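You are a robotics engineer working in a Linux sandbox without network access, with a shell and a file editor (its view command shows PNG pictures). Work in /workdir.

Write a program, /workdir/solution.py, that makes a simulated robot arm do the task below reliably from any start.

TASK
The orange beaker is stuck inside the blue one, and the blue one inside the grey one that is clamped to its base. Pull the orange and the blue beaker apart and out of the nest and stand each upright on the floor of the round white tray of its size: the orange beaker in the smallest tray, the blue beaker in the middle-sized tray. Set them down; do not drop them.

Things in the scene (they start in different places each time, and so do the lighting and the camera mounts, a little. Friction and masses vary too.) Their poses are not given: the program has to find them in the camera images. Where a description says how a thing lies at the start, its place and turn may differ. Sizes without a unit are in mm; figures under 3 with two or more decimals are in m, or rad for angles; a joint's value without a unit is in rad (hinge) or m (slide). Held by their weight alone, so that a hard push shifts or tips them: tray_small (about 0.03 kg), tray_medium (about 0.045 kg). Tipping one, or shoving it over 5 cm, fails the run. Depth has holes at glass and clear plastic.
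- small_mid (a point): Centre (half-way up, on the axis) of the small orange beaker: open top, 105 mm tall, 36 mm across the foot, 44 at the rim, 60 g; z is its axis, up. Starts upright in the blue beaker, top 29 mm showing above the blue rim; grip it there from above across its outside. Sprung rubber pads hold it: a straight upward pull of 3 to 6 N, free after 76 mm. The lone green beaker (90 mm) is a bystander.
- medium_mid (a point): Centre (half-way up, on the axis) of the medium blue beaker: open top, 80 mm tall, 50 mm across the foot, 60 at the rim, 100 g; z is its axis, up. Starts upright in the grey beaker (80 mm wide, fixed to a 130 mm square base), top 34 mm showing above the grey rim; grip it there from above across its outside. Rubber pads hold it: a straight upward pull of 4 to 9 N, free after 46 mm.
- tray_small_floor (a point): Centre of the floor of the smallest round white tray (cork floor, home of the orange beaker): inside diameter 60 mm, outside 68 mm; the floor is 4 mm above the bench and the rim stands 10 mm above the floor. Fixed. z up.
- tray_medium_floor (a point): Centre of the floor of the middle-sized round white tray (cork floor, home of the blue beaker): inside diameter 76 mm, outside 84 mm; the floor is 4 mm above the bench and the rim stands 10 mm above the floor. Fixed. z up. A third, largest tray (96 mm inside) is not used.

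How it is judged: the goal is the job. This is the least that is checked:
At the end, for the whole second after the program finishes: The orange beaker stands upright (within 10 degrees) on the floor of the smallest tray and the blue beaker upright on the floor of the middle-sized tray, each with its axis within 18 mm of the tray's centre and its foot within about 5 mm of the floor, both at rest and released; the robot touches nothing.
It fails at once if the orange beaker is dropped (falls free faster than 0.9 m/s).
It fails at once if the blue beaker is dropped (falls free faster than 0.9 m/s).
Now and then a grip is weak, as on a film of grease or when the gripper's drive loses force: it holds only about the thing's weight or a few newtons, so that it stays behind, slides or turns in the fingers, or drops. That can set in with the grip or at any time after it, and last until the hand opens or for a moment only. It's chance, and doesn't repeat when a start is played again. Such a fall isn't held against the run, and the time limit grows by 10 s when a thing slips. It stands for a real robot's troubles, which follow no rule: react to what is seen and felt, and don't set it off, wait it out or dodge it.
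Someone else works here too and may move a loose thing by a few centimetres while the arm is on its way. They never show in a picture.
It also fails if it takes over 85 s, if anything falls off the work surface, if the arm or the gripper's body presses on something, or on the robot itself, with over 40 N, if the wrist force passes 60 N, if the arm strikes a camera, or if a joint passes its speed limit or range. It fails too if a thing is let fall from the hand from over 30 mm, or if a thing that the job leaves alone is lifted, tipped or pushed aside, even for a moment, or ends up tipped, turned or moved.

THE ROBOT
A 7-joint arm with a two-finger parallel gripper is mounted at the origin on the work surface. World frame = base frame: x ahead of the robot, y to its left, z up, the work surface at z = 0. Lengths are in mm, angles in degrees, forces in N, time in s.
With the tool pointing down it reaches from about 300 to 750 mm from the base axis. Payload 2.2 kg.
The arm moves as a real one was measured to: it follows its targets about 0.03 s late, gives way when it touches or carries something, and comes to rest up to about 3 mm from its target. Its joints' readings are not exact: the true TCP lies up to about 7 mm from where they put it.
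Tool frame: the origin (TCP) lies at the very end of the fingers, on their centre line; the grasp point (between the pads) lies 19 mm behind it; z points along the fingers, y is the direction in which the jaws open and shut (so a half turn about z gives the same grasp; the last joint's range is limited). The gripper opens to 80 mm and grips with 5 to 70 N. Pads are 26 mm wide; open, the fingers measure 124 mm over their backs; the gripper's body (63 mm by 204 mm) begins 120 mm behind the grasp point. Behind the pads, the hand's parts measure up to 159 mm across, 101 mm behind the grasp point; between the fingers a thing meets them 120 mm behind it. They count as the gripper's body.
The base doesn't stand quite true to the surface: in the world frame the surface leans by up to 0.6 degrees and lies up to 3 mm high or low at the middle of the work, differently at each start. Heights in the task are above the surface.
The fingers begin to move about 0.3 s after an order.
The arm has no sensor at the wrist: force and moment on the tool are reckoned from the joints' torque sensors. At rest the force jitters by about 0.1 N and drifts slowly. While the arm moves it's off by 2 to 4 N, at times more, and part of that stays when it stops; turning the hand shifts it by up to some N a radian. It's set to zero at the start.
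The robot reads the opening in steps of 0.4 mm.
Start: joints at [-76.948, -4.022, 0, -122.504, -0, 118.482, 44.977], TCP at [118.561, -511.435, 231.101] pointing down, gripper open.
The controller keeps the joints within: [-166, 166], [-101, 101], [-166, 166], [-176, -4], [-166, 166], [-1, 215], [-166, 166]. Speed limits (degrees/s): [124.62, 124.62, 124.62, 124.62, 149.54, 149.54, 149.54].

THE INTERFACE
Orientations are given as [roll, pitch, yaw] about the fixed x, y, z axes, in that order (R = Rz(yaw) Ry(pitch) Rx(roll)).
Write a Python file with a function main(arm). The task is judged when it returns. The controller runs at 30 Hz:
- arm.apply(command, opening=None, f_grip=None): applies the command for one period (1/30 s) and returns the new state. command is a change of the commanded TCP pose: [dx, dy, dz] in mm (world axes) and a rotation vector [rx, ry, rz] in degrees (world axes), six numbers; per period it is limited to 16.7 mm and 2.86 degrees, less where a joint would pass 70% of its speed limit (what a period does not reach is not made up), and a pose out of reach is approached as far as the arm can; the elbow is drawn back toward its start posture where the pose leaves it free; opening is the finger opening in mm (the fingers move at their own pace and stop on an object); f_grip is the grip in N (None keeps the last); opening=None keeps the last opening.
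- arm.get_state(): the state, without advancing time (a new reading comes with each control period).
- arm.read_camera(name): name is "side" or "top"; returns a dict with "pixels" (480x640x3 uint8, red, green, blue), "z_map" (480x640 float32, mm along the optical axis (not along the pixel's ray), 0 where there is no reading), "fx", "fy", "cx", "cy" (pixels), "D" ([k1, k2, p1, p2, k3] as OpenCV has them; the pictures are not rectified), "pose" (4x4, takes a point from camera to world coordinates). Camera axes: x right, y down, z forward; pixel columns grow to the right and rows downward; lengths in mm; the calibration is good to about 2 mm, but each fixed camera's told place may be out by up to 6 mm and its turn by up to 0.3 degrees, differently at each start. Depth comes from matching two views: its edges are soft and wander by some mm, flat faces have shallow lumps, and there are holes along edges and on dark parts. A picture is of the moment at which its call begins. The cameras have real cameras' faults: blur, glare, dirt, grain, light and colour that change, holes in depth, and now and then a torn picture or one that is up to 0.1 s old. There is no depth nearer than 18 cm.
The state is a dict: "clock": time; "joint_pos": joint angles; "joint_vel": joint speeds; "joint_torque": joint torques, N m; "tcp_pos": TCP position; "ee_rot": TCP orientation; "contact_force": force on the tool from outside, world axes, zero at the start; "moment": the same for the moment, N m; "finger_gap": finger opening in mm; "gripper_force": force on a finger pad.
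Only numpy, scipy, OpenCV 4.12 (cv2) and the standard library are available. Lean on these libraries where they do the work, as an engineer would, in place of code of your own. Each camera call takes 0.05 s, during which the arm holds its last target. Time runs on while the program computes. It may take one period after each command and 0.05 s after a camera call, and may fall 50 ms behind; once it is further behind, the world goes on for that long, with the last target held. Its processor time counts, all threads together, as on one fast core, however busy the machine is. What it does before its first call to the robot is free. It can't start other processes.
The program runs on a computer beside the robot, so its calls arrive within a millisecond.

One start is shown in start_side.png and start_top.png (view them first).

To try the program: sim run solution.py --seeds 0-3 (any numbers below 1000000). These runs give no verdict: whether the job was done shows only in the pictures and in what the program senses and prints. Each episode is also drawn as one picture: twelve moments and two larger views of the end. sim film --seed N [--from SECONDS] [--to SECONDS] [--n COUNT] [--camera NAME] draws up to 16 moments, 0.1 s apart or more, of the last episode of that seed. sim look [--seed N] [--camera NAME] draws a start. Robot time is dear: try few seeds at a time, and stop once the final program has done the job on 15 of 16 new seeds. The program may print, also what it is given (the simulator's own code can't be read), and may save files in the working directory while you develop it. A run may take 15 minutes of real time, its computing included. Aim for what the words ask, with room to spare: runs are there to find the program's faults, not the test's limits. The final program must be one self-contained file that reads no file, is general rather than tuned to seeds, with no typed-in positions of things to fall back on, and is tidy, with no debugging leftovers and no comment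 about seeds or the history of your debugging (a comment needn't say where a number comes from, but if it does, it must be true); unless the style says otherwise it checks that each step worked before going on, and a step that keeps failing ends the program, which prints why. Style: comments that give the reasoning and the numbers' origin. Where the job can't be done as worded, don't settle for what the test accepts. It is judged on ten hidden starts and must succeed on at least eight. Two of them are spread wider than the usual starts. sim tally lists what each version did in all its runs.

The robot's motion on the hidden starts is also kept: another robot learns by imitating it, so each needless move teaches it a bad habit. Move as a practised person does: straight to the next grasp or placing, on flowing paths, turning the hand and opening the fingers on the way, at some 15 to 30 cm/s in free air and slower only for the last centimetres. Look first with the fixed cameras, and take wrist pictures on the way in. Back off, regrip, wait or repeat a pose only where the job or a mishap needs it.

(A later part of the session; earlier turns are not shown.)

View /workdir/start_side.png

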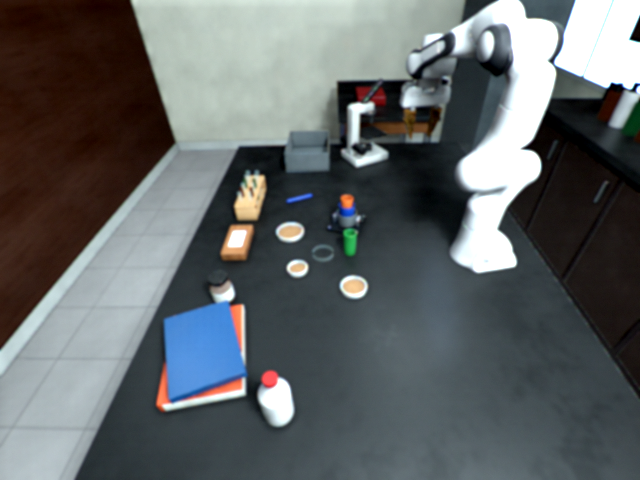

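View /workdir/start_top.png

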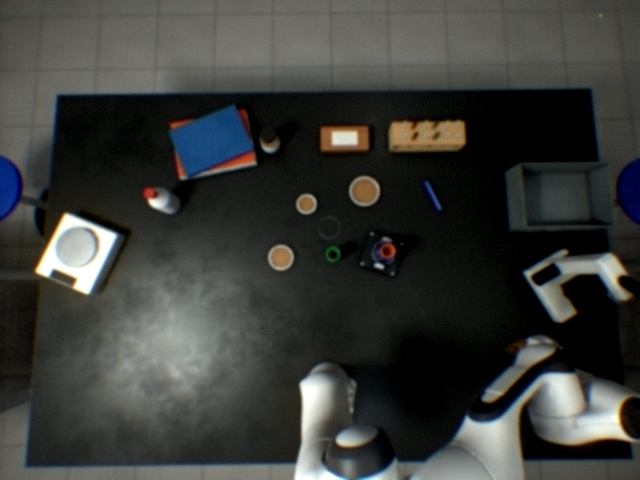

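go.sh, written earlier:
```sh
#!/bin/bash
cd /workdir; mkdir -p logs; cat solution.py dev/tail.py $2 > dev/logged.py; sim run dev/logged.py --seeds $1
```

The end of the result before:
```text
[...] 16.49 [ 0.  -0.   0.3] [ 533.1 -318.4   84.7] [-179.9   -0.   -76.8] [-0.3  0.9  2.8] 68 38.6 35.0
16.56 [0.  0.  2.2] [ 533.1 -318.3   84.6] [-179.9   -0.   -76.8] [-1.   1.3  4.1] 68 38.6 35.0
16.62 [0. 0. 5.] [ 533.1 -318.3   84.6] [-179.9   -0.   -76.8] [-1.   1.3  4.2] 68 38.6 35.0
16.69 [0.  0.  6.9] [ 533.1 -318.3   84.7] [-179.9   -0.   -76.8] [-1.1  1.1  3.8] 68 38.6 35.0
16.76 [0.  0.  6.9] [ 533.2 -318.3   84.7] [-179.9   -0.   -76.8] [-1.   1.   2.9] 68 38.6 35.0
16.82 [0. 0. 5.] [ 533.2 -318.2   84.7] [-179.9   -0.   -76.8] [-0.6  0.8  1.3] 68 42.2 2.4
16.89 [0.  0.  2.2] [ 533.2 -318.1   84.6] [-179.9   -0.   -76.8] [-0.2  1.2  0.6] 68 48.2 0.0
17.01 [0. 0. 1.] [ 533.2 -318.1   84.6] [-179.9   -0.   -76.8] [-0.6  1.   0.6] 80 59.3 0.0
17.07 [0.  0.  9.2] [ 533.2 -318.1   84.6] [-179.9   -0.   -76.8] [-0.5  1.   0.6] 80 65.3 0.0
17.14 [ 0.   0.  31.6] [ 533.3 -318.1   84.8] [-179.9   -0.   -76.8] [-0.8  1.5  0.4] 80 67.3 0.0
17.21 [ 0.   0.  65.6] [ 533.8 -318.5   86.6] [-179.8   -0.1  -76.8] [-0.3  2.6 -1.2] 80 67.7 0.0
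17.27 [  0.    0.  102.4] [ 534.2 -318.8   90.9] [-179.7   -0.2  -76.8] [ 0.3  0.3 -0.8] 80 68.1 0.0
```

```bash
cd /workdir; cat > dev/ed.py <<'E'
def edit(*pairs):
    s=open('/workdir/solution.py').read()
    for a,b in pairs:
        assert s.count(a)==1,(s.count(a),a)
        s=s.replace(a,b)
    open('/workdir/solution.py','w').write(s)
E
python3 - <<'E'
import sys;sys.path.insert(0,'dev');from ed import edit
edit(
("lack = min(330, *length(line[[0, -1], :2])) - length(line[:, :2]).min()","lack = max(0, min(330, *length(line[[0, -1], :2])) - length(line[:, :2]).min())"),
('''        """Head straight up from the present command, if it is lower than z."""
        pos, rot = self.command
''','''        """Drop the legs ahead and head straight up, if still lower than z."""
        pos, rot = self.lead
'''),
('''    def step(self):
        self.trail.append(self.legs.popleft() if self.legs else self.lead)
''','''    def step(self, periods=1):
        """One command, covering this many periods of the path."""
        for _ in range(periods):
            self.trail.append(self.legs.popleft() if self.legs else self.lead)
'''),
('''            hand.wait(2 * PERIOD)
            this = np.array(measure(self.side_view()))
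''','''            # The arm holds still during a picture; a double step each side keeps it flowing.
            hand.step(2)
            this = np.array(measure(self.side_view()))
'''),
('''            last = this
        raise''','''            last = this
            hand.step(2)
        raise'''),
("fingers.support > 0.55","fingers.support > 0.42"),
('''        found = fit([view], beaker.tint, beaker_shape(beaker), hand.pos + hand.rot @ held.pos,
                    hand.rot @ held.rot, tilt=12, reach=25)
''','''        shape, rot = beaker_shape(beaker), hand.rot @ held.rot
        found = fit([view], beaker.tint, shape, hand.pos + hand.rot @ held.pos, rot, tilt=15, reach=25)
        # Soft depth fakes up to 5 degrees of lean; so little is no sign of a turn.
        if degrees_between(rot, found.rot) < 7:
            found = fit([view], beaker.tint, shape, found.pos, rot, tilt=1)
'''),
('''        for found in fits:
            if found.support > 0.55 and length(found.pos - old) < 70:
                self.trays[size] = self.bench.under(found.pos)
                break
''','''        found = max(fits, key=lambda f: f.support)
        if found.support > 0.55 and length(found.pos - old) < 70:
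            self.trays[size] = self.bench.under(found.pos)
'''),
("self.floor(beaker), tilt=5, reach=12)","self.floor(beaker), tilt=5, reach=12,\n                    on_bench=True)"),
('''    @staticmethod
    def release_gap(beaker):
        return min(WIDE_OPEN, beaker.rim + 24)

''',''),
("self.rank(goals, start.rot, self.release_gap(beaker))","self.rank(goals, start.rot)"),
("None, None, self.release_gap(beaker)","None, None, WIDE_OPEN"),
("def rank(self, poses, start_rot, gap, ignore=None)","def rank(self, poses, start_rot, ignore=None)"),
("hand_probes(gap), poses), 1","hand_probes(WIDE_OPEN), poses), 1"),
("self.rank(poses, now, WIDE_OPEN, beaker)","self.rank(poses, now, beaker)"),
("        hand.opening = WIDE_OPEN\n        self.set_off","        self.set_off"),
('''        # The order to close goes out with 10 mm left, about the fingers' delay before arrival.
''','''        # With 17 mm left the tips are past the rim, and the rest takes about as long as the
        # fingers need to start (0.3 s): that is the moment to order them shut.
'''),
("goal.pos[2] + 10):","goal.pos[2] + 17):"),
("FINGER_DELAY = 0.3\n",""),
)
E
cat > dev/check.py <<'E'

_run=Job.run
def _run2(self):
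    _run(self)
    t=self.hand.state['clock'];h=self.hand;pos,rot=h.lead
    sw=turn(np.radians((-75-np.degrees(np.arctan2(pos[1],pos[0])))*.8)*UP)
    if pos[1]<-100: sw=turn(np.radians(-30)*UP)
    h.follow([Pose(np.r_[pos[:2],200],rot),Pose(np.r_[unit((sw@pos)[:2])*450,230],sw@rot)],np.array([250,400]));h.settle()
    v=self.both_views()[1];o=[]
    for b in (ORANGE,BLUE):
        tr=_fit([v],TRAY_TINT,tray_shape(b.tray),self.scene.trays[b.tray],on_bench=True,reach=10)
        f=_fit([v],b.tint,beaker_shape(b),self.scene.floor(b),on_bench=True,reach=15)
        o.append('%s off %s (%.2f %.2f)'%(b.name,(f.pos-tr.pos)[:2].round(1),tr.support,f.support))
    print('t=%.1f'%t,*o)
Job.run=_run2
E
rm logs/*; dev/go.sh 1-6 dev/check.py
```

```text
seed 1: ran (21.52 s, 0.22 s of it while the program computed)
  peaks (forces smoothed over 0.04 s; joint_speed as a share of its limit): {'wrist_N': 7.64, 'joint_speed': 0.59}
  printed:
    t=17.2 orange off [ 1.6 -4.1] (0.80 0.76) blue off [ 1.2 -7.4] (0.88 0.67)
    Done: both beakers are seen standing in their trays.
    logs/r_1799225514180085366 end 20.2167
seed 2: ran (20.53 s, 0.17 s of it while the program computed)
  peaks (forces smoothed over 0.04 s; joint_speed as a share of its limit): {'wrist_N': 7.7, 'joint_speed': 0.5}; upsets: ['tray_small was moved 19 mm at 7.1 s']
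  printed:
    t=17.3 orange off [-1.9 -4.2] (0.93 0.72) blue off [-0.6 -2.4] (0.82 0.79)
    Done: both beakers are seen standing in their trays.
    logs/r_1799225513794312990 end 19.2333
seed 3: ran (20.2 s, 0.23 s of it while the program computed)
  peaks (forces smoothed over 0.04 s; joint_speed as a share of its limit): {'wrist_N': 7.23, 'joint_speed': 0.42}; upsets: ['tray_small was moved 25 mm at 3.3 s']
  printed:
    t=17.0 orange off [-1.5 -2.5] (0.96 0.67) blue off [-1.8  0.2] (0.90 0.79)
    Done: both beakers are seen standing in their trays.
    logs/r_1799225511819830908 end 18.9
seed 4: ran (26.93 s, 0.7 s of it while the program computed)
  peaks (forces smoothed over 0.04 s; joint_speed as a share of its limit): {'wrist_N': 5.32, 'joint_speed': 0.65}
  printed:
    blue beaker, 13.2 s: the beaker slipped out of the fingers
    t=22.8 orange off [-1.1 -4.6] (0.79 0.74) blue off [ 1.4 -6.6] (0.78 0.79)
    Done: both beakers are seen standing in their trays.
    logs/r_1799225542349395445 end 25.6333
seed 5: ran (19.31 s, 0.89 s of it while the program computed)
  peaks (forces smoothed over 0.04 s; joint_speed as a share of its limit): {'wrist_N': 6.17, 'joint_speed': 0.38}
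  printed:
    orange beaker, 8.7 s: the beaker is not seen standing in its tray
    orange beaker: it touched down too high; lifting it to aim again
    orange beaker: it touched down too high; lifting it to aim again
    orange beaker: it touched down too high; lifting it to aim again
    orange beaker: it touched down too high; lifting it to aim again
    orange beaker, 18.0 s: the beaker keeps touching down too high
    Stopped: stopping with the beaker in the hand.
    logs/r_1799225555971528598 end 18.0083
seed 6: ran (21.87 s, 1.81 s of it while the program computed)
  peaks (forces smoothed over 0.04 s; joint_speed as a share of its limit): {'wrist_N': 8.26, 'joint_speed': 0.52}
  printed:
    blue beaker, 15.3 s: the beaker is not seen standing in its tray
    t=18.7 orange off [ 0.9 -4.5] (0.91 0.79) blue off [-6.1  2.8] (0.91 0.78)
    Done: both beakers are seen standing in their trays.
    logs/r_1799225562566982575 end 20.575
seed 1 drawn, picture: /workdir/pics/film_17_1.png
seed 2 drawn, picture: /workdir/pics/film_17_2.png
seed 3 drawn, picture: /workdir/pics/film_17_3.png
seed 4 drawn, picture: /workdir/pics/film_17_4.png
seed 5 drawn, picture: /workdir/pics/film_17_5.png
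seed 6 drawn, picture: /workdir/pics/film_17_6.png
6 run
```

```bash
cd /workdir; cat > dev/show.py <<'E'
# draw fits: show.py log idx...
import sys;sys.path.insert(0,'.');sys.path.insert(0,'dev')
from solution import *
from rep import load
def tiles(L,idx,S=5,W=70):
  out=[]
  for i in idx:
    n,st,shot=L['pics'][i];v=View(n,shot)
    fs=[f for f in L['fits'] if f[0]-1==i or (n=='side' and f[0]-2==i and L['pics'][i+1][0]=='top' and L['pics'][i+1][1]['clock']-st['clock']<.1)]
    c=v.project(np.array([st['tcp_pos']-[0,0,20]]))[0,:2]
    u0,v0=np.clip((c-[W/2,W*.6]).astype(int),0,[640-W,480-int(W*1.3)])
    im=cv2.resize(v.pixels[v0:v0+int(W*1.3),u0:u0+W,::-1],None,fx=S,fy=S,interpolation=cv2.INTER_CUBIC)
    for f in fs[-3:]:
        pos,rot,sup=f[5]
        for cs in ([f[6][:20],f[6][20:]] if f[2]==FINGER_TINT else [f[6]]):
            uv=(v.project(cs@rot.T+pos)[:,:2]-[u0,v0]+.5)*S
            cv2.polylines(im,[cv2.convexHull(uv.astype(np.int32))],True,(255,255,0),1)
    cv2.putText(im,'#%d %.1fs'%(i,st['clock']),(2,14),0,.5,(0,255,255));out.append(im)
  return out
def sheet(t,n=5,f='pics/a.png'):
    while len(t)%n:t.append(t[0]*0)
    cv2.imwrite(f,np.vstack([np.hstack(t[i:i+n]) for i in range(0,len(t),n)]))
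if __name__=='__main__':
    sheet(tiles(load(sys.argv[1]),map(int,sys.argv[2:])))
E
python3 dev/rep.py logs/r_1799225555971528598 logs/r_1799225562566982575 logs/r_1799225542349395445| cut -c1-170 | awk '/ x2 /{n++; if(n>4)next} !/ x2 /{n=0} {print}'; python3 dev/show.py logs/r_1799225555971528598 2 3 4 6 7 8 9 11 13 14
```

View /workdir/pics/a.png

```text
logs/r_1799225555971528598
0.23      #1 tray x1 [ 652.8 -118.4   -0.1] moved [0.1 2.8 0. ] tilt [-0. -0.] sup 0.91
0.23      #1 orange x2 [570.9  71.2  22.1] moved [ 0.4 15.8  8. ] tilt [-0.  0.] sup 0.63
0.23      #1 orange x2 [571.6  71.4  22. ] moved [ -8.4 -14.8  13.1] tilt [-0.  0.] sup 0.76
0.28 pick in 
3.40      #2 fingers x1 [570.7  65.3 158.4] moved [ 0.7 -5.4 -2.2] tilt [0.2 0.2] sup 0.74
3.40      #2 orange x1 [571.5  71.7  22.6] moved [-0.1  0.3  0.6] tilt [-0.  0.] sup 0.61
3.52      #3 fingers x1 [571.5  66.  152.8] moved [ 0.5 -5.8 -2. ] tilt [-0.1  0.1] sup 0.66
3.52      #3 orange x1 [571.3  70.   21.3] moved [-0.2 -1.4 -0.8] tilt [-0. -0.] sup 0.62
3.52 sight out [[  0.7  -4.2   0.2] [571.4  70.9  21.9]]
4.48      #5 tray x1 [ 493.5 -325.6   -2. ] moved [-30.8 -39.4   0. ] tilt [0. 0.] sup 0.29
4.48      #5 tray x1 [ 524.4 -286.2   -2. ] moved [0.1 0.1 0. ] tilt [ 0. -0.] sup 0.94
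4.85 grip out (40.19800000000001, 35.00001594135483, array([ 2.4, -1.1,  0.7]), array([ 0.7, -4.2,  0.2]))
4.85 carry in 
7.30      #6 orange x1 [ 554.5 -276.4   55.6] moved [32.1  9.2  6.6] tilt [-2.5 -9.5] sup 0.36
7.30      #6 tray x1 [ 526.1 -282.5   -2. ] moved [1.7 3.7 0. ] tilt [-0.  0.] sup 0.87
7.42      #7 orange x1 [ 521.3 -286.6   36.5] moved [-1.4  2.2 -5.6] tilt [0.3 0.8] sup 0.65
7.42      #7 orange x1 [ 521.3 -284.1   41.8] moved [0.  2.4 5.3] tilt [ 0.3 -0.1] sup 0.69
7.42      #7 tray x1 [ 526.5 -283.9   -1.9] moved [ 0.4 -1.4  0. ] tilt [-0.  0.] sup 0.83
7.42 sight out [[ 526.3 -283.2   -1.9] [  -4.4    0.9   83.7] [  -3.9    0.7  -21.3]]
8.22 set_down out (array([-0. , -1.2,  2.3]), np.True_)
8.22 release in 
8.73      #8 tray x1 [ 526.1 -282.9   -1.9] moved [-0.4  1.1  0. ] tilt [-0.  0.] sup 0.92
8.73      #8 orange x1 [ 530.4 -303.2    2.1] moved [  4.3 -20.3   0. ] tilt [-2.5  7.5] sup 0.72
8.73 recover in 
9.63      #10 orange x2 [ 528.4 -297.4   10.4] moved [-3.1 -8.   4.8] tilt [-1.6 13.2] sup 0.85
9.63      #10 orange x2 [ 527.4 -271.9  118.2] moved [-4.  17.6  7.5] tilt [  0.6 -13. ] sup 0.63
9.63      #10 orange x2 [ 527.7 -244.7   45.7] moved [ -5.2  -6.8 -22.5] tilt [  3.7 -54.9] sup 0.79
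9.68      #10 orange x2 [ 520.7 -331.3   80.1] moved [-9.2  9.7 32. ] tilt [ 2.  56.2] sup 0.56
9.79 search out (array([ 528.4, -297.4,   10.4]), array([-0. ,  0.2,  1. ]))
9.89      #12 orange x2 [ 528.6 -301.4    7.5] moved [ -2.6 -14.7   3.5] tilt [-0.9 12.5] sup 0.69
9.89      #12 orange x2 [ 527.4 -275.4  116.4] moved [-3.8 11.3  7.4] tilt [ -1.1 -12.4] sup 0.59
9.89      #12 orange x2 [ 530.  -293.2    7.3] moved [ -2.3 -22.4   0.7] tilt [-5.4  5.3] sup 0.47
9.94      #12 orange x2 [ 526.4 -310.5  111.3] moved [-3.8 -7.9  4.7] tilt [ 0.6 18.4] sup 0.32
10.04 search out (array([ 528.6, -301.4,    7.5]), array([-0. ,  0.2,  1. ]))
10.14      #14 orange x2 [ 528.7 -297.3    9.3] moved [  1.6 -15.7   2.9] tilt [-0.9 12.1] sup 0.84
10.14      #14 orange x2 [ 526.9 -272.1  117.1] moved [-0.2  9.5  5.7] tilt [ -0.6 -13.3] sup 0.73
10.14      #14 orange x2 [ 523.  -342.2   72. ] moved [-0.9 -8.3 10.7] tilt [ 1.8 57.2] sup 0.67
10.19      #14 orange x2 [ 526.1 -220.3   63. ] moved [-4.1  8.9  6.6] tilt [  0.  -56.9] sup 0.62
10.34 search out (array([ 528.7, -297.3,    9.3]), array([-0. ,  0.2,  1. ]))
10.44      #16 orange x2 [ 528.5 -297.1   10.8] moved [ -2.4 -12.    7.3] tilt [-1.6 13.3] sup 0.82
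10.44      #16 orange x2 [ 526.5 -271.8  118.1] moved [-4.5 13.2  9.6] tilt [  2.2 -13.2] sup 0.62
10.44      #16 orange x2 [ 519.1 -329.1   80.5] moved [-6.4  8.  28.9] tilt [ 6.6 55.9] sup 0.51
10.49      #16 orange x2 [ 526.2 -219.1   65.7] moved [-10.2  13.9   5.4] tilt [  0.2 -57.3] sup 0.66
10.64      #16 tray x1 [ 526.4 -283.    -1.9] moved [ 0.2 -0.2  0. ] tilt [-0.  0.] sup 0.91
10.64      #16 tray x1 [ 571.  -235.2   -1.9] moved [44.9 47.7 -0. ] tilt [ 0. -0.] sup 0.10
10.64 search out (array([ 528.5, -297.1,   10.8]), array([-0. ,  0.2,  1. ]))
10.64 pick in 
11.09      #17 fingers x1 [ 526.7 -278.8  144.1] moved [-1.7  1.4 -1.3] tilt [0.3 0. ] sup 0.80
11.09      #17 orange x1 [ 529.2 -296.9   10.8] moved [0.7 0.1 0.1] tilt [-1.6 13.3] sup 0.85
11.21      #18 fingers x1 [ 524.2 -276.9  141.6] moved [-1.8  0.3 -2.3] tilt [0.  0.1] sup 0.82
11.21      #18 orange x1 [ 529.1 -300.2    9. ] moved [ 0.6 -3.1 -1.8] tilt [-1.6 13.3] sup 0.85
11.21 sight out [[  -1.1   -3.3   -1.6] [ 529.1 -298.5    9.9]]
12.21      #20 tray x1 [ 526.2 -283.1   -1.9] moved [-0.1 -0.   0. ] tilt [-0.  0.] sup 0.90
12.21      #20 tray x1 [ 526.4 -283.    -1.9] moved [0. 0. 0.] tilt [0. 0.] sup 0.00
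12.61 grip out (39.800000000000004, 34.99997955485014, array([ 0.4, -0.9,  0.7]), array([-1.1, -3.3, -1.6]))
12.61 carry in 
13.39      #21 orange x1 [ 552.7 -283.7   46.4] moved [29.   5.  -1.2] tilt [ 4.5 -7.5] sup 0.35
13.39      #21 tray x1 [ 526.4 -283.4   -1.9] moved [ 0.1 -0.4  0. ] tilt [0. 0.] sup 0.77
13.51      #22 orange x1 [ 552.1 -282.6   38.1] moved [27.2  4.3 -2.7] tilt [ 6.4 -3.9] sup 0.39
13.51      #22 tray x1 [ 526.2 -283.2   -1.9] moved [-0.1  0.2  0. ] tilt [0. 0.] sup 0.90
13.51 sight out [[ 526.3 -283.3   -1.9] [  19.2    2.4   81.9] [  -5.3   -0.4  -20.2]]
13.97 set_down out (array([ 0.1, -1.3, 10.8]), np.False_)
13.97 carry in 
14.59      #23 orange x1 [ 558.9 -287.2   72.1] moved [31.5 -3.3 23.4] tilt [ 0.6 -7. ] sup 0.40
14.59      #23 tray x1 [ 525.4 -280.1   -1.9] moved [-0.9  3.2  0. ] tilt [-0.  0.] sup 0.77
14.71      #24 orange x1 [ 556.6 -284.6   45.7] moved [30.6 -1.7  0.7] tilt [-0.6 -4.5] sup 0.32
14.71      #24 orange x1 [ 556.6 -286.    47.4] moved [ 0.  -1.4  1.8] tilt [ 0.1 -0.1] sup 0.32
14.71      #24 tray x1 [ 525.3 -279.3   -1.9] moved [-0.1  0.7  0. ] tilt [-0.  0.] sup 0.83
14.71 sight out [[ 525.3 -279.7   -1.9] [  19.2    2.4   81.9] [  -5.3   -0.4  -20.2]]
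15.28 set_down out (array([ 0.5, -1. ,  8.1]), np.False_)
15.28 carry in 
15.89      #25 orange x1 [ 556.  -276.2   47.3] moved [29.4  4.  -0.8] tilt [ 2.8 -3.9] sup 0.31
15.89      #25 orange x1 [ 556.9 -277.2   50.5] moved [ 0.9 -0.9  3.2] tilt [-0.1  0. ] sup 0.35
15.89      #25 tray x1 [ 523.7 -271.4   -1.9] moved [-1.6  7.9  0. ] tilt [0. 0.] sup 0.83
16.01      #26 orange x1 [ 552.5 -274.4   41.4] moved [27.4  4.7 -4. ] tilt [ 5.6 -8.6] sup 0.33
16.01      #26 tray x1 [ 523.8 -271.5   -1.8] moved [ 0.1 -0.   0. ] tilt [-0.  0.] sup 0.90
16.01 sight out [[ 523.8 -271.4   -1.8] [  19.2    2.4   81.9] [  -5.3   -0.4  -20.2]]
16.64 set_down out (array([ 0.3, -1.5,  7.9]), np.False_)
16.64 carry in 
17.26      #27 orange x1 [ 549.2 -261.8   32.2] moved [ 23.7  10.1 -15.8] tilt [ 6.7 -0.5] sup 0.49
17.26      #27 tray x1 [ 523.1 -263.2   -1.8] moved [-0.8  8.2  0. ] tilt [-0.  0.] sup 0.81
17.37      #28 orange x1 [ 551.3 -268.9   46.5] moved [27.6  2.1  0.8] tilt [ 7.  -8.8] sup 0.39
17.37      #28 tray x1 [ 522.9 -263.2   -1.7] moved [-0.1 -0.   0. ] tilt [-0.  0.] sup 0.84
17.38 sight out [[ 523.  -263.2   -1.7] [  19.2    2.4   81.9] [  -5.3   -0.4  -20.2]]
18.01 set_down out (array([ 0.2, -1.6,  7.9]), np.False_)
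18.01 recover in 
logs/r_1799225562566982575
0.25      #1 tray x1 [448.  236.    5.3] moved [1.8 1.  0. ] tilt [-0. -0.] sup 0.82
0.25      #1 orange x2 [543.3  89.6  23.7] moved [4.5 1.4 5. ] tilt [ 0. -0.] sup 0.84
0.25      #1 orange x2 [543.3  89.3  23.2] moved [-7.4 -3.3 14. ] tilt [ 0. -0.] sup 0.86
0.30      #1 orange x2 [ 368.  -657.8   -5. ] moved [  6.2  19.8 -11.9] tilt [0. 0.] sup 0.16
0.40      #3 tray x1 [707.7  -6.6   2.6] moved [ 2.7 -0.6  0. ] tilt [ 0. -0.] sup 0.96
0.40      #3 tray x1 [ 473.1 -364.2    5. ] moved [ 2.1 -1.2  0. ] tilt [-0. -0.] sup 0.91
0.40      #3 tray x1 [445.8 234.8   3.9] moved [-1.2  0.8  0. ] tilt [-0.  0.] sup 0.94
0.40      #3 tray x1 [709.2  -5.5   4.6] moved [1.5 1.1 0. ] tilt [-0. -0.] sup 0.80
0.40      #3 tray x1 [ 471.6 -361.1    5.3] moved [-1.5  3.1 -0. ] tilt [-0. -0.] sup 0.90
0.45      #3 tray x1 [447.9 236.2   5.5] moved [2.2 1.4 0. ] tilt [-0. -0.] sup 0.82
0.45      #3 orange x2 [542.1  92.4  23.8] moved [1.6 4.5 5.8] tilt [0. 0.] sup 0.51
0.45      #3 orange x2 [ 381.6 -698.    22.8] moved [ 20.1 -20.2  12. ] tilt [ 0. -0.] sup 0.12
0.55      #5 tray x1 [708.1  -6.9   2.8] moved [ 3.1 -0.9  0. ] tilt [ 0. -0.] sup 0.97
0.60      #5 tray x1 [ 473.3 -364.2    5.6] moved [ 2.3 -1.2  0. ] tilt [-0. -0.] sup 0.90
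0.60      #5 tray x1 [446.  235.    4.1] moved [-1.  1.  0.] tilt [0. 0.] sup 0.95
0.60      #5 tray x1 [708.9  -5.    5. ] moved [ 0.9  1.9 -0. ] tilt [-0. -0.] sup 0.82
0.60      #5 tray x1 [ 471.7 -361.     5.6] moved [-1.7  3.2 -0. ] tilt [-0. -0.] sup 0.90
0.60      #5 tray x1 [447.9 236.2   5.6] moved [1.9 1.2 0. ] tilt [-0. -0.] sup 0.83
0.60      #5 orange x2 [543.2  89.5  23. ] moved [3.7 0.4 2.8] tilt [ 0. -0.] sup 0.89
0.67 pick in 
3.75      #6 fingers x1 [539.1  85.1 171.6] moved [-1.2 -2.3 10.1] tilt [0.2 0.2] sup 0.19
3.75      #6 orange x1 [542.2  91.6  22.5] moved [-1.   2.1 -0.5] tilt [-0.  0.] sup 0.85
3.87      #7 fingers x1 [542.   88.3 158.5] moved [-0.6 -1.9  3. ] tilt [-0.1  0.1] sup 0.39
3.87      #7 orange x1 [541.6  91.5  21.6] moved [-1.6  1.9 -1.4] tilt [-0.  0.] sup 0.85
3.87 sight out [[  0.4   0.9   0.7] [541.9  91.6  22.1]]
4.83      #9 tray x1 [708.5  -6.1   5. ] moved [-0.4 -1.  -0. ] tilt [-0. -0.] sup 0.76
4.83      #9 tray x1 [708.5  -4.7   5. ] moved [-0.5  0.4  0. ] tilt [0. 0.] sup 0.94
5.20 grip out (40.19800000000001, 35.0000128026295, array([-1.4, -0.9,  0.2]), array([0.4, 0.9, 0.7]))
5.20 carry in 
7.08      #10 orange x1 [705.   -7.8  57.1] moved [-2.3 -2.9  3.6] tilt [1.  1.7] sup 0.80
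7.08      #10 orange x1 [705.   -5.8  57.2] moved [0.1 2.  0.1] tilt [0.7 0.2] sup 0.79
7.08      #10 tray x1 [707.8  -5.    5. ] moved [-0.6 -0.3 -0. ] tilt [-0. -0.] sup 0.60
7.20      #11 orange x1 [707.7  -7.1  51. ] moved [-1.1 -1.4  3.2] tilt [0.6 0.5] sup 0.89
7.20      #11 orange x1 [707.8  -6.4  51.1] moved [0.1 0.7 0.1] tilt [ 0.4 -0.2] sup 0.88
7.20      #11 tray x1 [707.   -5.2   5. ] moved [-0.9 -0.2 -0. ] tilt [-0. -0.] sup 0.68
7.20 sight out [[707.4  -5.1   5. ] [ -1.5   2.6  80.2] [ -1.4   1.4 -24.8]]
8.10 set_down out (array([ 0.2, -1.2,  0.7]), np.True_)
8.10 release in 
8.62      #12 tray x1 [709.6  -5.    5. ] moved [ 2.6  0.1 -0. ] tilt [-0. -0.] sup 0.57
8.62      #12 orange x1 [704.1  -4.9   9. ] moved [-5.4  0.2 -0. ] tilt [2.6 0. ] sup 0.64
8.62 pick in 
10.07      #13 fingers x1 [544.4  86.3 136.7] moved [-0.2 -1.9  7.3] tilt [-0.1 -0.3] sup 0.12
10.07      #13 blue x1 [543.5  93.3  21.6] moved [0.3 3.8 2.6] tilt [-0.  0.] sup 0.22
10.18      #14 fingers x1 [548.9  86.8  98.7] moved [  7.1  -1.9 -24.4] tilt [ 0.  -0.2] sup 0.05
10.18      #14 blue x1 [542.3  90.3  19.5] moved [-0.8  0.8  0.5] tilt [-0.  0.] sup 0.15
10.18 sight out [[  0.4   0.9   0.7] [543.2  89.5  19. ]]
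11.18      #16 tray x1 [ 453.5 -275.     5.6] moved [-20.7  87.3  -0. ] tilt [-0. -0.] sup 0.24
11.18      #16 tray x1 [ 474.3 -362.8    5.6] moved [ 0.1 -0.4  0. ] tilt [-0. -0.] sup 0.95
11.42 grip out (56.516000000000005, 35.00000229818397, array([-2. , -1.1,  2.6]), array([0.4, 0.9, 0.7]))
11.42 carry in 
14.00      #17 blue x1 [ 467.5 -361.6   50.7] moved [-5.   0.5 -5.3] tilt [-0.1  5.2] sup 0.48
14.00      #17 tray x1 [ 471.7 -358.4    5.6] moved [-2.6  4.4 -0. ] tilt [-0. -0.] sup 0.70
14.12      #18 blue x1 [ 468.1 -362.4   47.4] moved [-3.5  2.8 -2. ] tilt [-0.4  0.9] sup 0.49
14.12      #18 blue x1 [ 467.7 -361.2   47.5] moved [-0.4  1.1  0. ] tilt [0.  0.1] sup 0.50
14.12      #18 tray x1 [ 471.5 -358.5    5.6] moved [-0.2 -0.  -0. ] tilt [-0. -0.] sup 0.66
14.12 sight out [[ 471.6 -358.4    5.6] [  -0.8   -0.1   54.4] [  -0.7   -0.1  -25.6]]
14.88 set_down out (array([-0.1, -0.1,  1.4]), np.True_)
14.88 release in 
15.40      #19 tray x1 [ 471.6 -357.9    5.6] moved [ 0.1  0.6 -0. ] tilt [-0. -0.] sup 0.56
15.40      #19 blue x1 [ 467.9 -362.8    9.6] moved [-3.7 -4.9  0. ] tilt [-0.9 -2. ] sup 0.40
15.40 recover in 
16.37      #21 blue x2 [ 468.7 -350.6   14.2] moved [10.3  1.2 -2.5] tilt [-3.  -6.4] sup 0.60
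16.37      #21 blue x2 [ 462.5 -352.4  100.1] moved [ 4.1 -0.6  3.4] tilt [ 7. -5.] sup 0.51
16.37      #21 blue x2 [ 464.9 -405.    67.1] moved [ -5.9 -20.2  -8.4] tilt [ 3.4 51.4] sup 0.51
16.37      #21 blue x2 [ 447.4 -337.    24.1] moved [  1.4 -18.2 -13.7] tilt [ 14.4 -42.1] sup 0.33
16.68 search out (array([ 468.7, -350.6,   14.2]), array([-0.1, -0.1,  1. ]))
16.78      #23 blue x2 [ 468.2 -357.2   12. ] moved [17.5 -5.1  2.1] tilt [-2.5 -0.3] sup 0.56
16.78      #23 blue x2 [ 464.9 -348.9   97.3] moved [14.2  3.2  7.4] tilt [  4.4 -10.9] sup 0.54
16.78      #23 blue x2 [ 468.6 -357.8   11.6] moved [18.7  1.   1.1] tilt [-2.9  1.4] sup 0.57
16.78      #23 blue x2 [ 464.7 -351.2   97.2] moved [13.2 -6.   7.9] tilt [ 4.2 -8.6] sup 0.54
17.09 search out (array([ 468.6, -357.8,   11.6]), array([-0.1,  0. ,  1. ]))
17.19      #25 blue x2 [ 467.3 -360.2   11.4] moved [17.5 -8.6  2.8] tilt [-1.2  4.8] sup 0.52
17.19      #25 blue x2 [ 465.4 -347.1   97.6] moved [15.5  4.6  9. ] tilt [  4.2 -11.3] sup 0.55
17.19      #25 blue x2 [ 465.5 -363.2   11.4] moved [21.7  3.4 -0.6] tilt [0. 9.] sup 0.47
17.19      #25 blue x2 [ 465.8 -345.4   97.4] moved [ 9.7 -8.6 12.2] tilt [  3.3 -12.4] sup 0.51
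17.35 search out (array([ 465.4, -347.1,   97.6]), array([ 0.1, -0.2, -1. ]))
17.45      #27 blue x2 [ 467.9 -358.2   11.7] moved [16.5 -9.9  4. ] tilt [-2.5  2.3] sup 0.58
17.45      #27 blue x2 [ 463.9 -349.2   98. ] moved [12.5 -0.9 10.4] tilt [  5.9 -11.2] sup 0.52
17.45      #27 blue x2 [ 469.5 -358.4   12.4] moved [15.6 -9.4  4.7] tilt [-3.5  2.8] sup 0.55
17.45      #27 blue x2 [ 464.1 -348.6   97.6] moved [15.2 -1.1 10. ] tilt [  5.  -11.3] sup 0.52
17.75 search out (array([ 467.9, -358.2,   11.7]), array([-0.,  0.,  1.]))
17.85      #29 blue x2 [ 468.5 -358.7   12. ] moved [13.  -6.5 -8.1] tilt [-2.7  1.5] sup 0.62
17.85      #29 blue x2 [ 463.8 -350.    99.2] moved [ 8.3  2.1 -0.9] tilt [ 4.  -9.5] sup 0.54
17.85      #29 blue x2 [ 472.4 -399.    75.9] moved [ -2.1 -13.9   3.6] tilt [-25.6  41.5] sup 0.37
17.85      #29 blue x2 [ 451.  -336.3   23.1] moved [ 14.5 -17.2 -24.8] tilt [ 37.2 -29.2] sup 0.36
18.21      #29 tray x1 [ 471.8 -357.8    5.6] moved [0.1 0.1 0. ] tilt [-0.  0.] sup 0.58
18.21      #29 tray x1 [ 476.4 -359.3    5.6] moved [ 4.8 -1.5  0. ] tilt [ 0. -0.] sup 0.00
18.21 search out (array([ 468.5, -358.7,   12. ]), array([-0.,  0.,  1.]))
18.84      #31 tray x1 [708.7  -5.9   5. ] moved [-0.8 -0.9  0. ] tilt [-0. -0.] sup 0.64
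18.84      #31 tray x1 [708.5  -4.9   5. ] moved [-1.   0.1  0. ] tilt [0. 0.] sup 0.81
18.84      #31 orange x2 [705.9  -6.5   9. ] moved [-2.7 -1.6  0. ] tilt [ 2.3 -1.9] sup 0.76
18.84      #31 tray x1 [ 471.6 -358.7    5.6] moved [-0.2 -0.9 -0. ] tilt [-0. -0.] sup 0.71
18.84      #31 tray x1 [ 471.8 -357.8    5.6] moved [0. 0. 0.] tilt [0. 0.] sup 0.00
18.84      #31 blue x2 [ 468.6 -361.2    9.6] moved [-3.  -2.5 -0. ] tilt [-3.  1.] sup 0.63
logs/r_1799225542349395445
0.26      #1 orange x2 [553.4 172.7  16. ] moved [-0.2 -5.6  3.7] tilt [ 0. -0.] sup 0.77
0.26      #1 orange x2 [553.4 172.6  15.1] moved [-10.5  -2.6  14.5] tilt [ 0. -0.] sup 0.80
0.36      #3 tray x1 [ 474.4 -180.9    0.2] moved [ 0.4 -0.9  0. ] tilt [ 0. -0.] sup 0.96
0.36      #3 tray x1 [696.8  51.   -1.9] moved [ 0.8 -0.   0. ] tilt [0. 0.] sup 0.95
0.36      #3 tray x1 [ 657.4 -154.9   -1.2] moved [3.4 1.1 0. ] tilt [ 0. -0.] sup 0.93
0.36      #3 tray x1 [ 478.7 -188.3   -2. ] moved [ 4.3 -7.4  0. ] tilt [-0. -0.] sup 0.82
0.36      #3 tray x1 [701.1  47.   -3.5] moved [ 4.4 -4.   0. ] tilt [ 0. -0.] sup 0.86
0.36      #3 tray x1 [ 661.3 -160.2   -3.3] moved [ 3.9 -5.3  0. ] tilt [-0. -0.] sup 0.85
0.42      #3 orange x2 [553.5 172.4  14.6] moved [ 0.  -3.2  3.9] tilt [ 0. -0.] sup 0.83
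0.42      #3 orange x2 [553.6 172.3  14.6] moved [-8.1 -4.6 13.1] tilt [ 0. -0.] sup 0.84
0.52      #5 tray x1 [ 474.2 -181.     0.4] moved [ 0.2 -1.   0. ] tilt [0. 0.] sup 0.95
0.52      #5 tray x1 [697.4  51.4  -1.6] moved [1.4 0.4 0. ] tilt [ 0. -0.] sup 0.94
0.57      #5 tray x1 [ 657.  -155.5   -0.9] moved [3.  0.5 0. ] tilt [ 0. -0.] sup 0.93
0.57      #5 tray x1 [ 478.4 -188.7   -2.2] moved [ 4.1 -7.6  0. ] tilt [-0. -0.] sup 0.82
0.57      #5 tray x1 [701.3  46.1  -3.5] moved [ 3.9 -5.3  0. ] tilt [-0. -0.] sup 0.84
0.57      #5 tray x1 [ 661.8 -160.    -3.3] moved [ 4.8 -4.5  0. ] tilt [-0. -0.] sup 0.85
0.57      #5 orange x2 [553.2 174.5  15.2] moved [-0.4 -0.4  3.1] tilt [ 0. -0.] sup 0.77
0.57 pick in 
4.02      #6 fingers x1 [551.3 167.4 150.8] moved [ 0.6 -4.9 -2.9] tilt [0.2 0.3] sup 0.18
4.02      #6 orange x1 [552.9 174.5  13.7] moved [-0.3 -0.  -1.5] tilt [-0.  0.] sup 0.90
4.13      #7 fingers x1 [553.2 169.7 143.2] moved [ 0.7 -5.3 -4.5] tilt [-0.1  0.1] sup 0.24
4.13      #7 orange x1 [553.1 174.9  14.6] moved [-0.1  0.4 -0.6] tilt [0. 0.] sup 0.95
4.13 sight out [[  2.1  -2.7  -1.2] [553.  174.7  14.1]]
5.10      #9 tray x1 [ 449.6 -189.8   -2.2] moved [-28.8  -3.4   0. ] tilt [-0. -0.] sup 0.20
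5.10      #9 tray x1 [ 478.2 -186.4   -2.2] moved [-0.1 -0.   0. ] tilt [0. 0.] sup 0.95
5.43 grip out (40.596000000000004, 34.99999103391019, array([ 1.8,  1.8, -0.2]), array([ 2.1, -2.7, -1.2]))
5.43 carry in 
7.92      #10 orange x1 [ 473.6 -187.6   50.6] moved [-3.  -1.5  1.5] tilt [1.2 1.5] sup 0.81
7.92      #10 orange x1 [ 474.  -186.4   50.2] moved [ 0.4  1.2 -0.4] tilt [ 0.7 -0. ] sup 0.74
7.92      #10 tray x1 [ 478.3 -188.2   -2.2] moved [ 0.1 -1.8  0. ] tilt [-0. -0.] sup 0.78
8.03      #11 orange x1 [ 473.  -187.7   45.5] moved [-3.7  1.4  2.7] tilt [ 1.4 -0.2] sup 0.79
8.03      #11 tray x1 [ 478.1 -187.5   -2.2] moved [-0.2  0.7  0. ] tilt [-0. -0.] sup 0.75
8.03 sight out [[ 478.2 -187.8   -2.2] [  -2.6    3.6   81.7] [  -2.     1.9  -23.3]]
8.87 set_down out (array([-0.3, -1. ,  1. ]), np.True_)
8.87 release in 
9.38      #12 tray x1 [ 479.  -188.2   -2.2] moved [ 0.9 -0.7  0. ] tilt [-0. -0.] sup 0.72
9.38      #12 orange x1 [ 480.5 -187.9    1.8] moved [ 1.5  0.3 -0. ] tilt [-1.3  1. ] sup 0.80
9.38 pick in 
11.43      #13 fingers x1 [550.9 167.4 113.7] moved [-0.5 -4.4 -6.4] tilt [0.2 0.2] sup 0.37
11.43      #13 blue x1 [553.8 175.   12.4] moved [0.6 0.5 1.2] tilt [ 0. -0.] sup 0.72
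11.55      #14 fingers x1 [552.  171.6 111.7] moved [ 0.2 -4.2 -2.4] tilt [-0.1  0. ] sup 0.51
11.55      #14 blue x1 [553.9 175.4  12.5] moved [0.7 0.9 1.3] tilt [0. 0.] sup 0.76
11.55 sight out [[  2.2  -4.7  -2.4] [553.8 175.2  12.4]]
12.55      #16 tray x1 [700.8  45.6  -3.5] moved [-0.7 -0.5  0. ] tilt [ 0. -0.] sup 0.84
12.55      #16 tray x1 [700.6  45.7  -3.5] moved [-1.  -0.4  0. ] tilt [ 0. -0.] sup 0.95
12.78 grip out (55.720000000000006, 34.99987235292792, array([-0.3,  1.1,  2.3]), array([ 2.2, -4.7, -2.4]))
12.78 carry in 
13.25 recover in 
13.88      #18 blue x2 [ 340.3 -724.1   60.8] moved [  6.7 -15.1   8. ] tilt [ 8.6 13. ] sup 0.31
13.88      #18 blue x2 [ 364.5 -729.2  111.8] moved [ 30.8 -20.2 -21. ] tilt [-18.5  -9.7] sup 0.26
13.88      #18 blue x2 [ 372.9 -767.7   81.8] moved [ 22.3 -22.6  -7. ] tilt [-30.4  48.5] sup 0.38
13.94      #18 blue x2 [ 335.9 -691.8   91. ] moved [ 19.1 -18.7  -6. ] tilt [ 22.2 -52.3] sup 0.35
16.06      #22 tray x1 [701.3  46.1  -3.5] moved [0.7 0.4 0. ] tilt [ 0. -0.] sup 0.87
16.06      #22 tray x1 [700.8  45.9  -3.5] moved [0.3 0.2 0. ] tilt [ 0. -0.] sup 0.92
16.06 search out (array([554.7, 171.5,  11.6]), array([0., 0., 1.]))
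16.06 pick in 
17.49      #23 fingers x1 [553.2 167.5 118.9] moved [ 0.2 -1.6 -2.5] tilt [-0.1  0. ] sup 0.28
17.49      #23 blue x1 [554.9 172.9  12. ] moved [0.1 1.4 0.3] tilt [0. 0.] sup 0.77
17.61      #24 fingers x1 [554.3 170.8 113.3] moved [ 0.6 -1.4 -0.6] tilt [-0.1  0. ] sup 0.26
17.61      #24 blue x1 [554.4 173.7  11.5] moved [-0.4  2.2 -0.1] tilt [-0.  0.] sup 0.77
17.61 sight out [[  2.2  -4.7  -2.4] [554.6 173.3  11.8]]
18.61      #26 tray x1 [700.8  45.3  -3.5] moved [ 0.  -0.6  0. ] tilt [ 0. -0.] sup 0.86
18.61      #26 tray x1 [700.7  45.6  -3.5] moved [-0.2 -0.3  0. ] tilt [ 0. -0.] sup 0.95
18.84 grip out (54.526, 34.91612642292239, array([-1.8,  1.3,  2.6]), array([ 2.2, -4.7, -2.4]))
18.84 carry in 
20.46      #27 blue x1 [693.9  43.2  32.8] moved [ -4.7  -0.6 -12.3] tilt [4.1 2.2] sup 0.59
20.46      #27 tray x1 [700.4  44.7  -3.5] moved [-0.3 -0.9  0. ] tilt [ 0. -0.] sup 0.72
20.57      #28 blue x1 [698.7  36.5  26.5] moved [ -2.2  -6.  -12.6] tilt [1.  8.3] sup 0.70
20.57      #28 tray x1 [700.9  45.2  -3.5] moved [0.5 0.5 0. ] tilt [ 0. -0.] sup 0.68
20.69      #29 blue x1 [695.8  44.2  22.8] moved [ -4.1   0.1 -11. ] tilt [3.5 2.4] sup 0.66
20.69      #29 tray x1 [700.7  45.5  -3.5] moved [-0.1  0.4  0. ] tilt [ 0. -0.] sup 0.76
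20.81      #30 blue x1 [697.8  42.   13.4] moved [ -2.2  -2.1 -13.2] tilt [0.7 3.4] sup 0.65
20.81      #30 blue x1 [697.8  43.8  13.7] moved [0.1 1.8 0.2] tilt [0.3 0.5] sup 0.64
20.81      #30 tray x1 [701.1  45.2  -3.5] moved [ 0.4 -0.3  0. ] tilt [-0. -0.] sup 0.77
20.81 sight out [[700.9  45.4  -3.5] [ -0.7   2.8  66.3] [ -2.4   0.4 -13.6]]
21.54 set_down out (array([-0.5, -1.1,  1. ]), np.True_)
21.54 release in 
22.06      #31 tray x1 [701.2  45.6  -3.5] moved [0.1 0.4 0. ] tilt [ 0. -0.] sup 0.62
22.06      #31 blue x1 [703.3  44.    0.5] moved [ 2.1 -1.6  0. ] tilt [-0.9  0.4] sup 0.58
22.92      #33 tray x1 [ 477.8 -186.5   -2.2] moved [-1.3  1.7  0. ] tilt [-0. -0.] sup 0.73
22.92      #33 tray x1 [ 477.4 -186.5   -2.2] moved [-1.7  1.7  0. ] tilt [-0. -0.] sup 0.68
22.92      #33 orange x2 [ 479.5 -184.4    1.8] moved [1.8 2.  0. ] tilt [-0.5 -4.7] sup 0.74
22.92      #33 tray x1 [700.9  44.9  -3.5] moved [-0.3 -0.7  0. ] tilt [ 0. -0.] sup 0.81
22.92      #33 tray x1 [699.8  46.5  -3.5] moved [-1.4  0.9  0. ] tilt [ 0. -0.] sup 0.51
22.92      #33 blue x2 [702.1  45.2   0.5] moved [1.3 0.3 0. ] tilt [-0.9 -0.5] sup 0.67
Traceback (most recent call last):
  File "/workdir/dev/show.py", line 24, in <module>
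    sheet(tiles(load(sys.argv[1]),map(int,sys.argv[2:])))
          ~~~~~^^^^^^^^^^^^^^^^^^^^^^^^^^^^^^^^^^^^^^^^^
  File "/workdir/dev/show.py", line 16, in tiles
    uv=(v.project(cs@rot.T+pos)[:,:2]-[u0,v0]+.5)*S
        ~~~~~~~~~^^^^^^^^^^^^^^
  File "/workdir/solution.py", line 113, in project
    return np.c_[uv.reshape(-1, 2), local[:, 2]]
                 ^^^^^^^^^^
AttributeError: 'NoneType' object has no attribute 'reshape'
```

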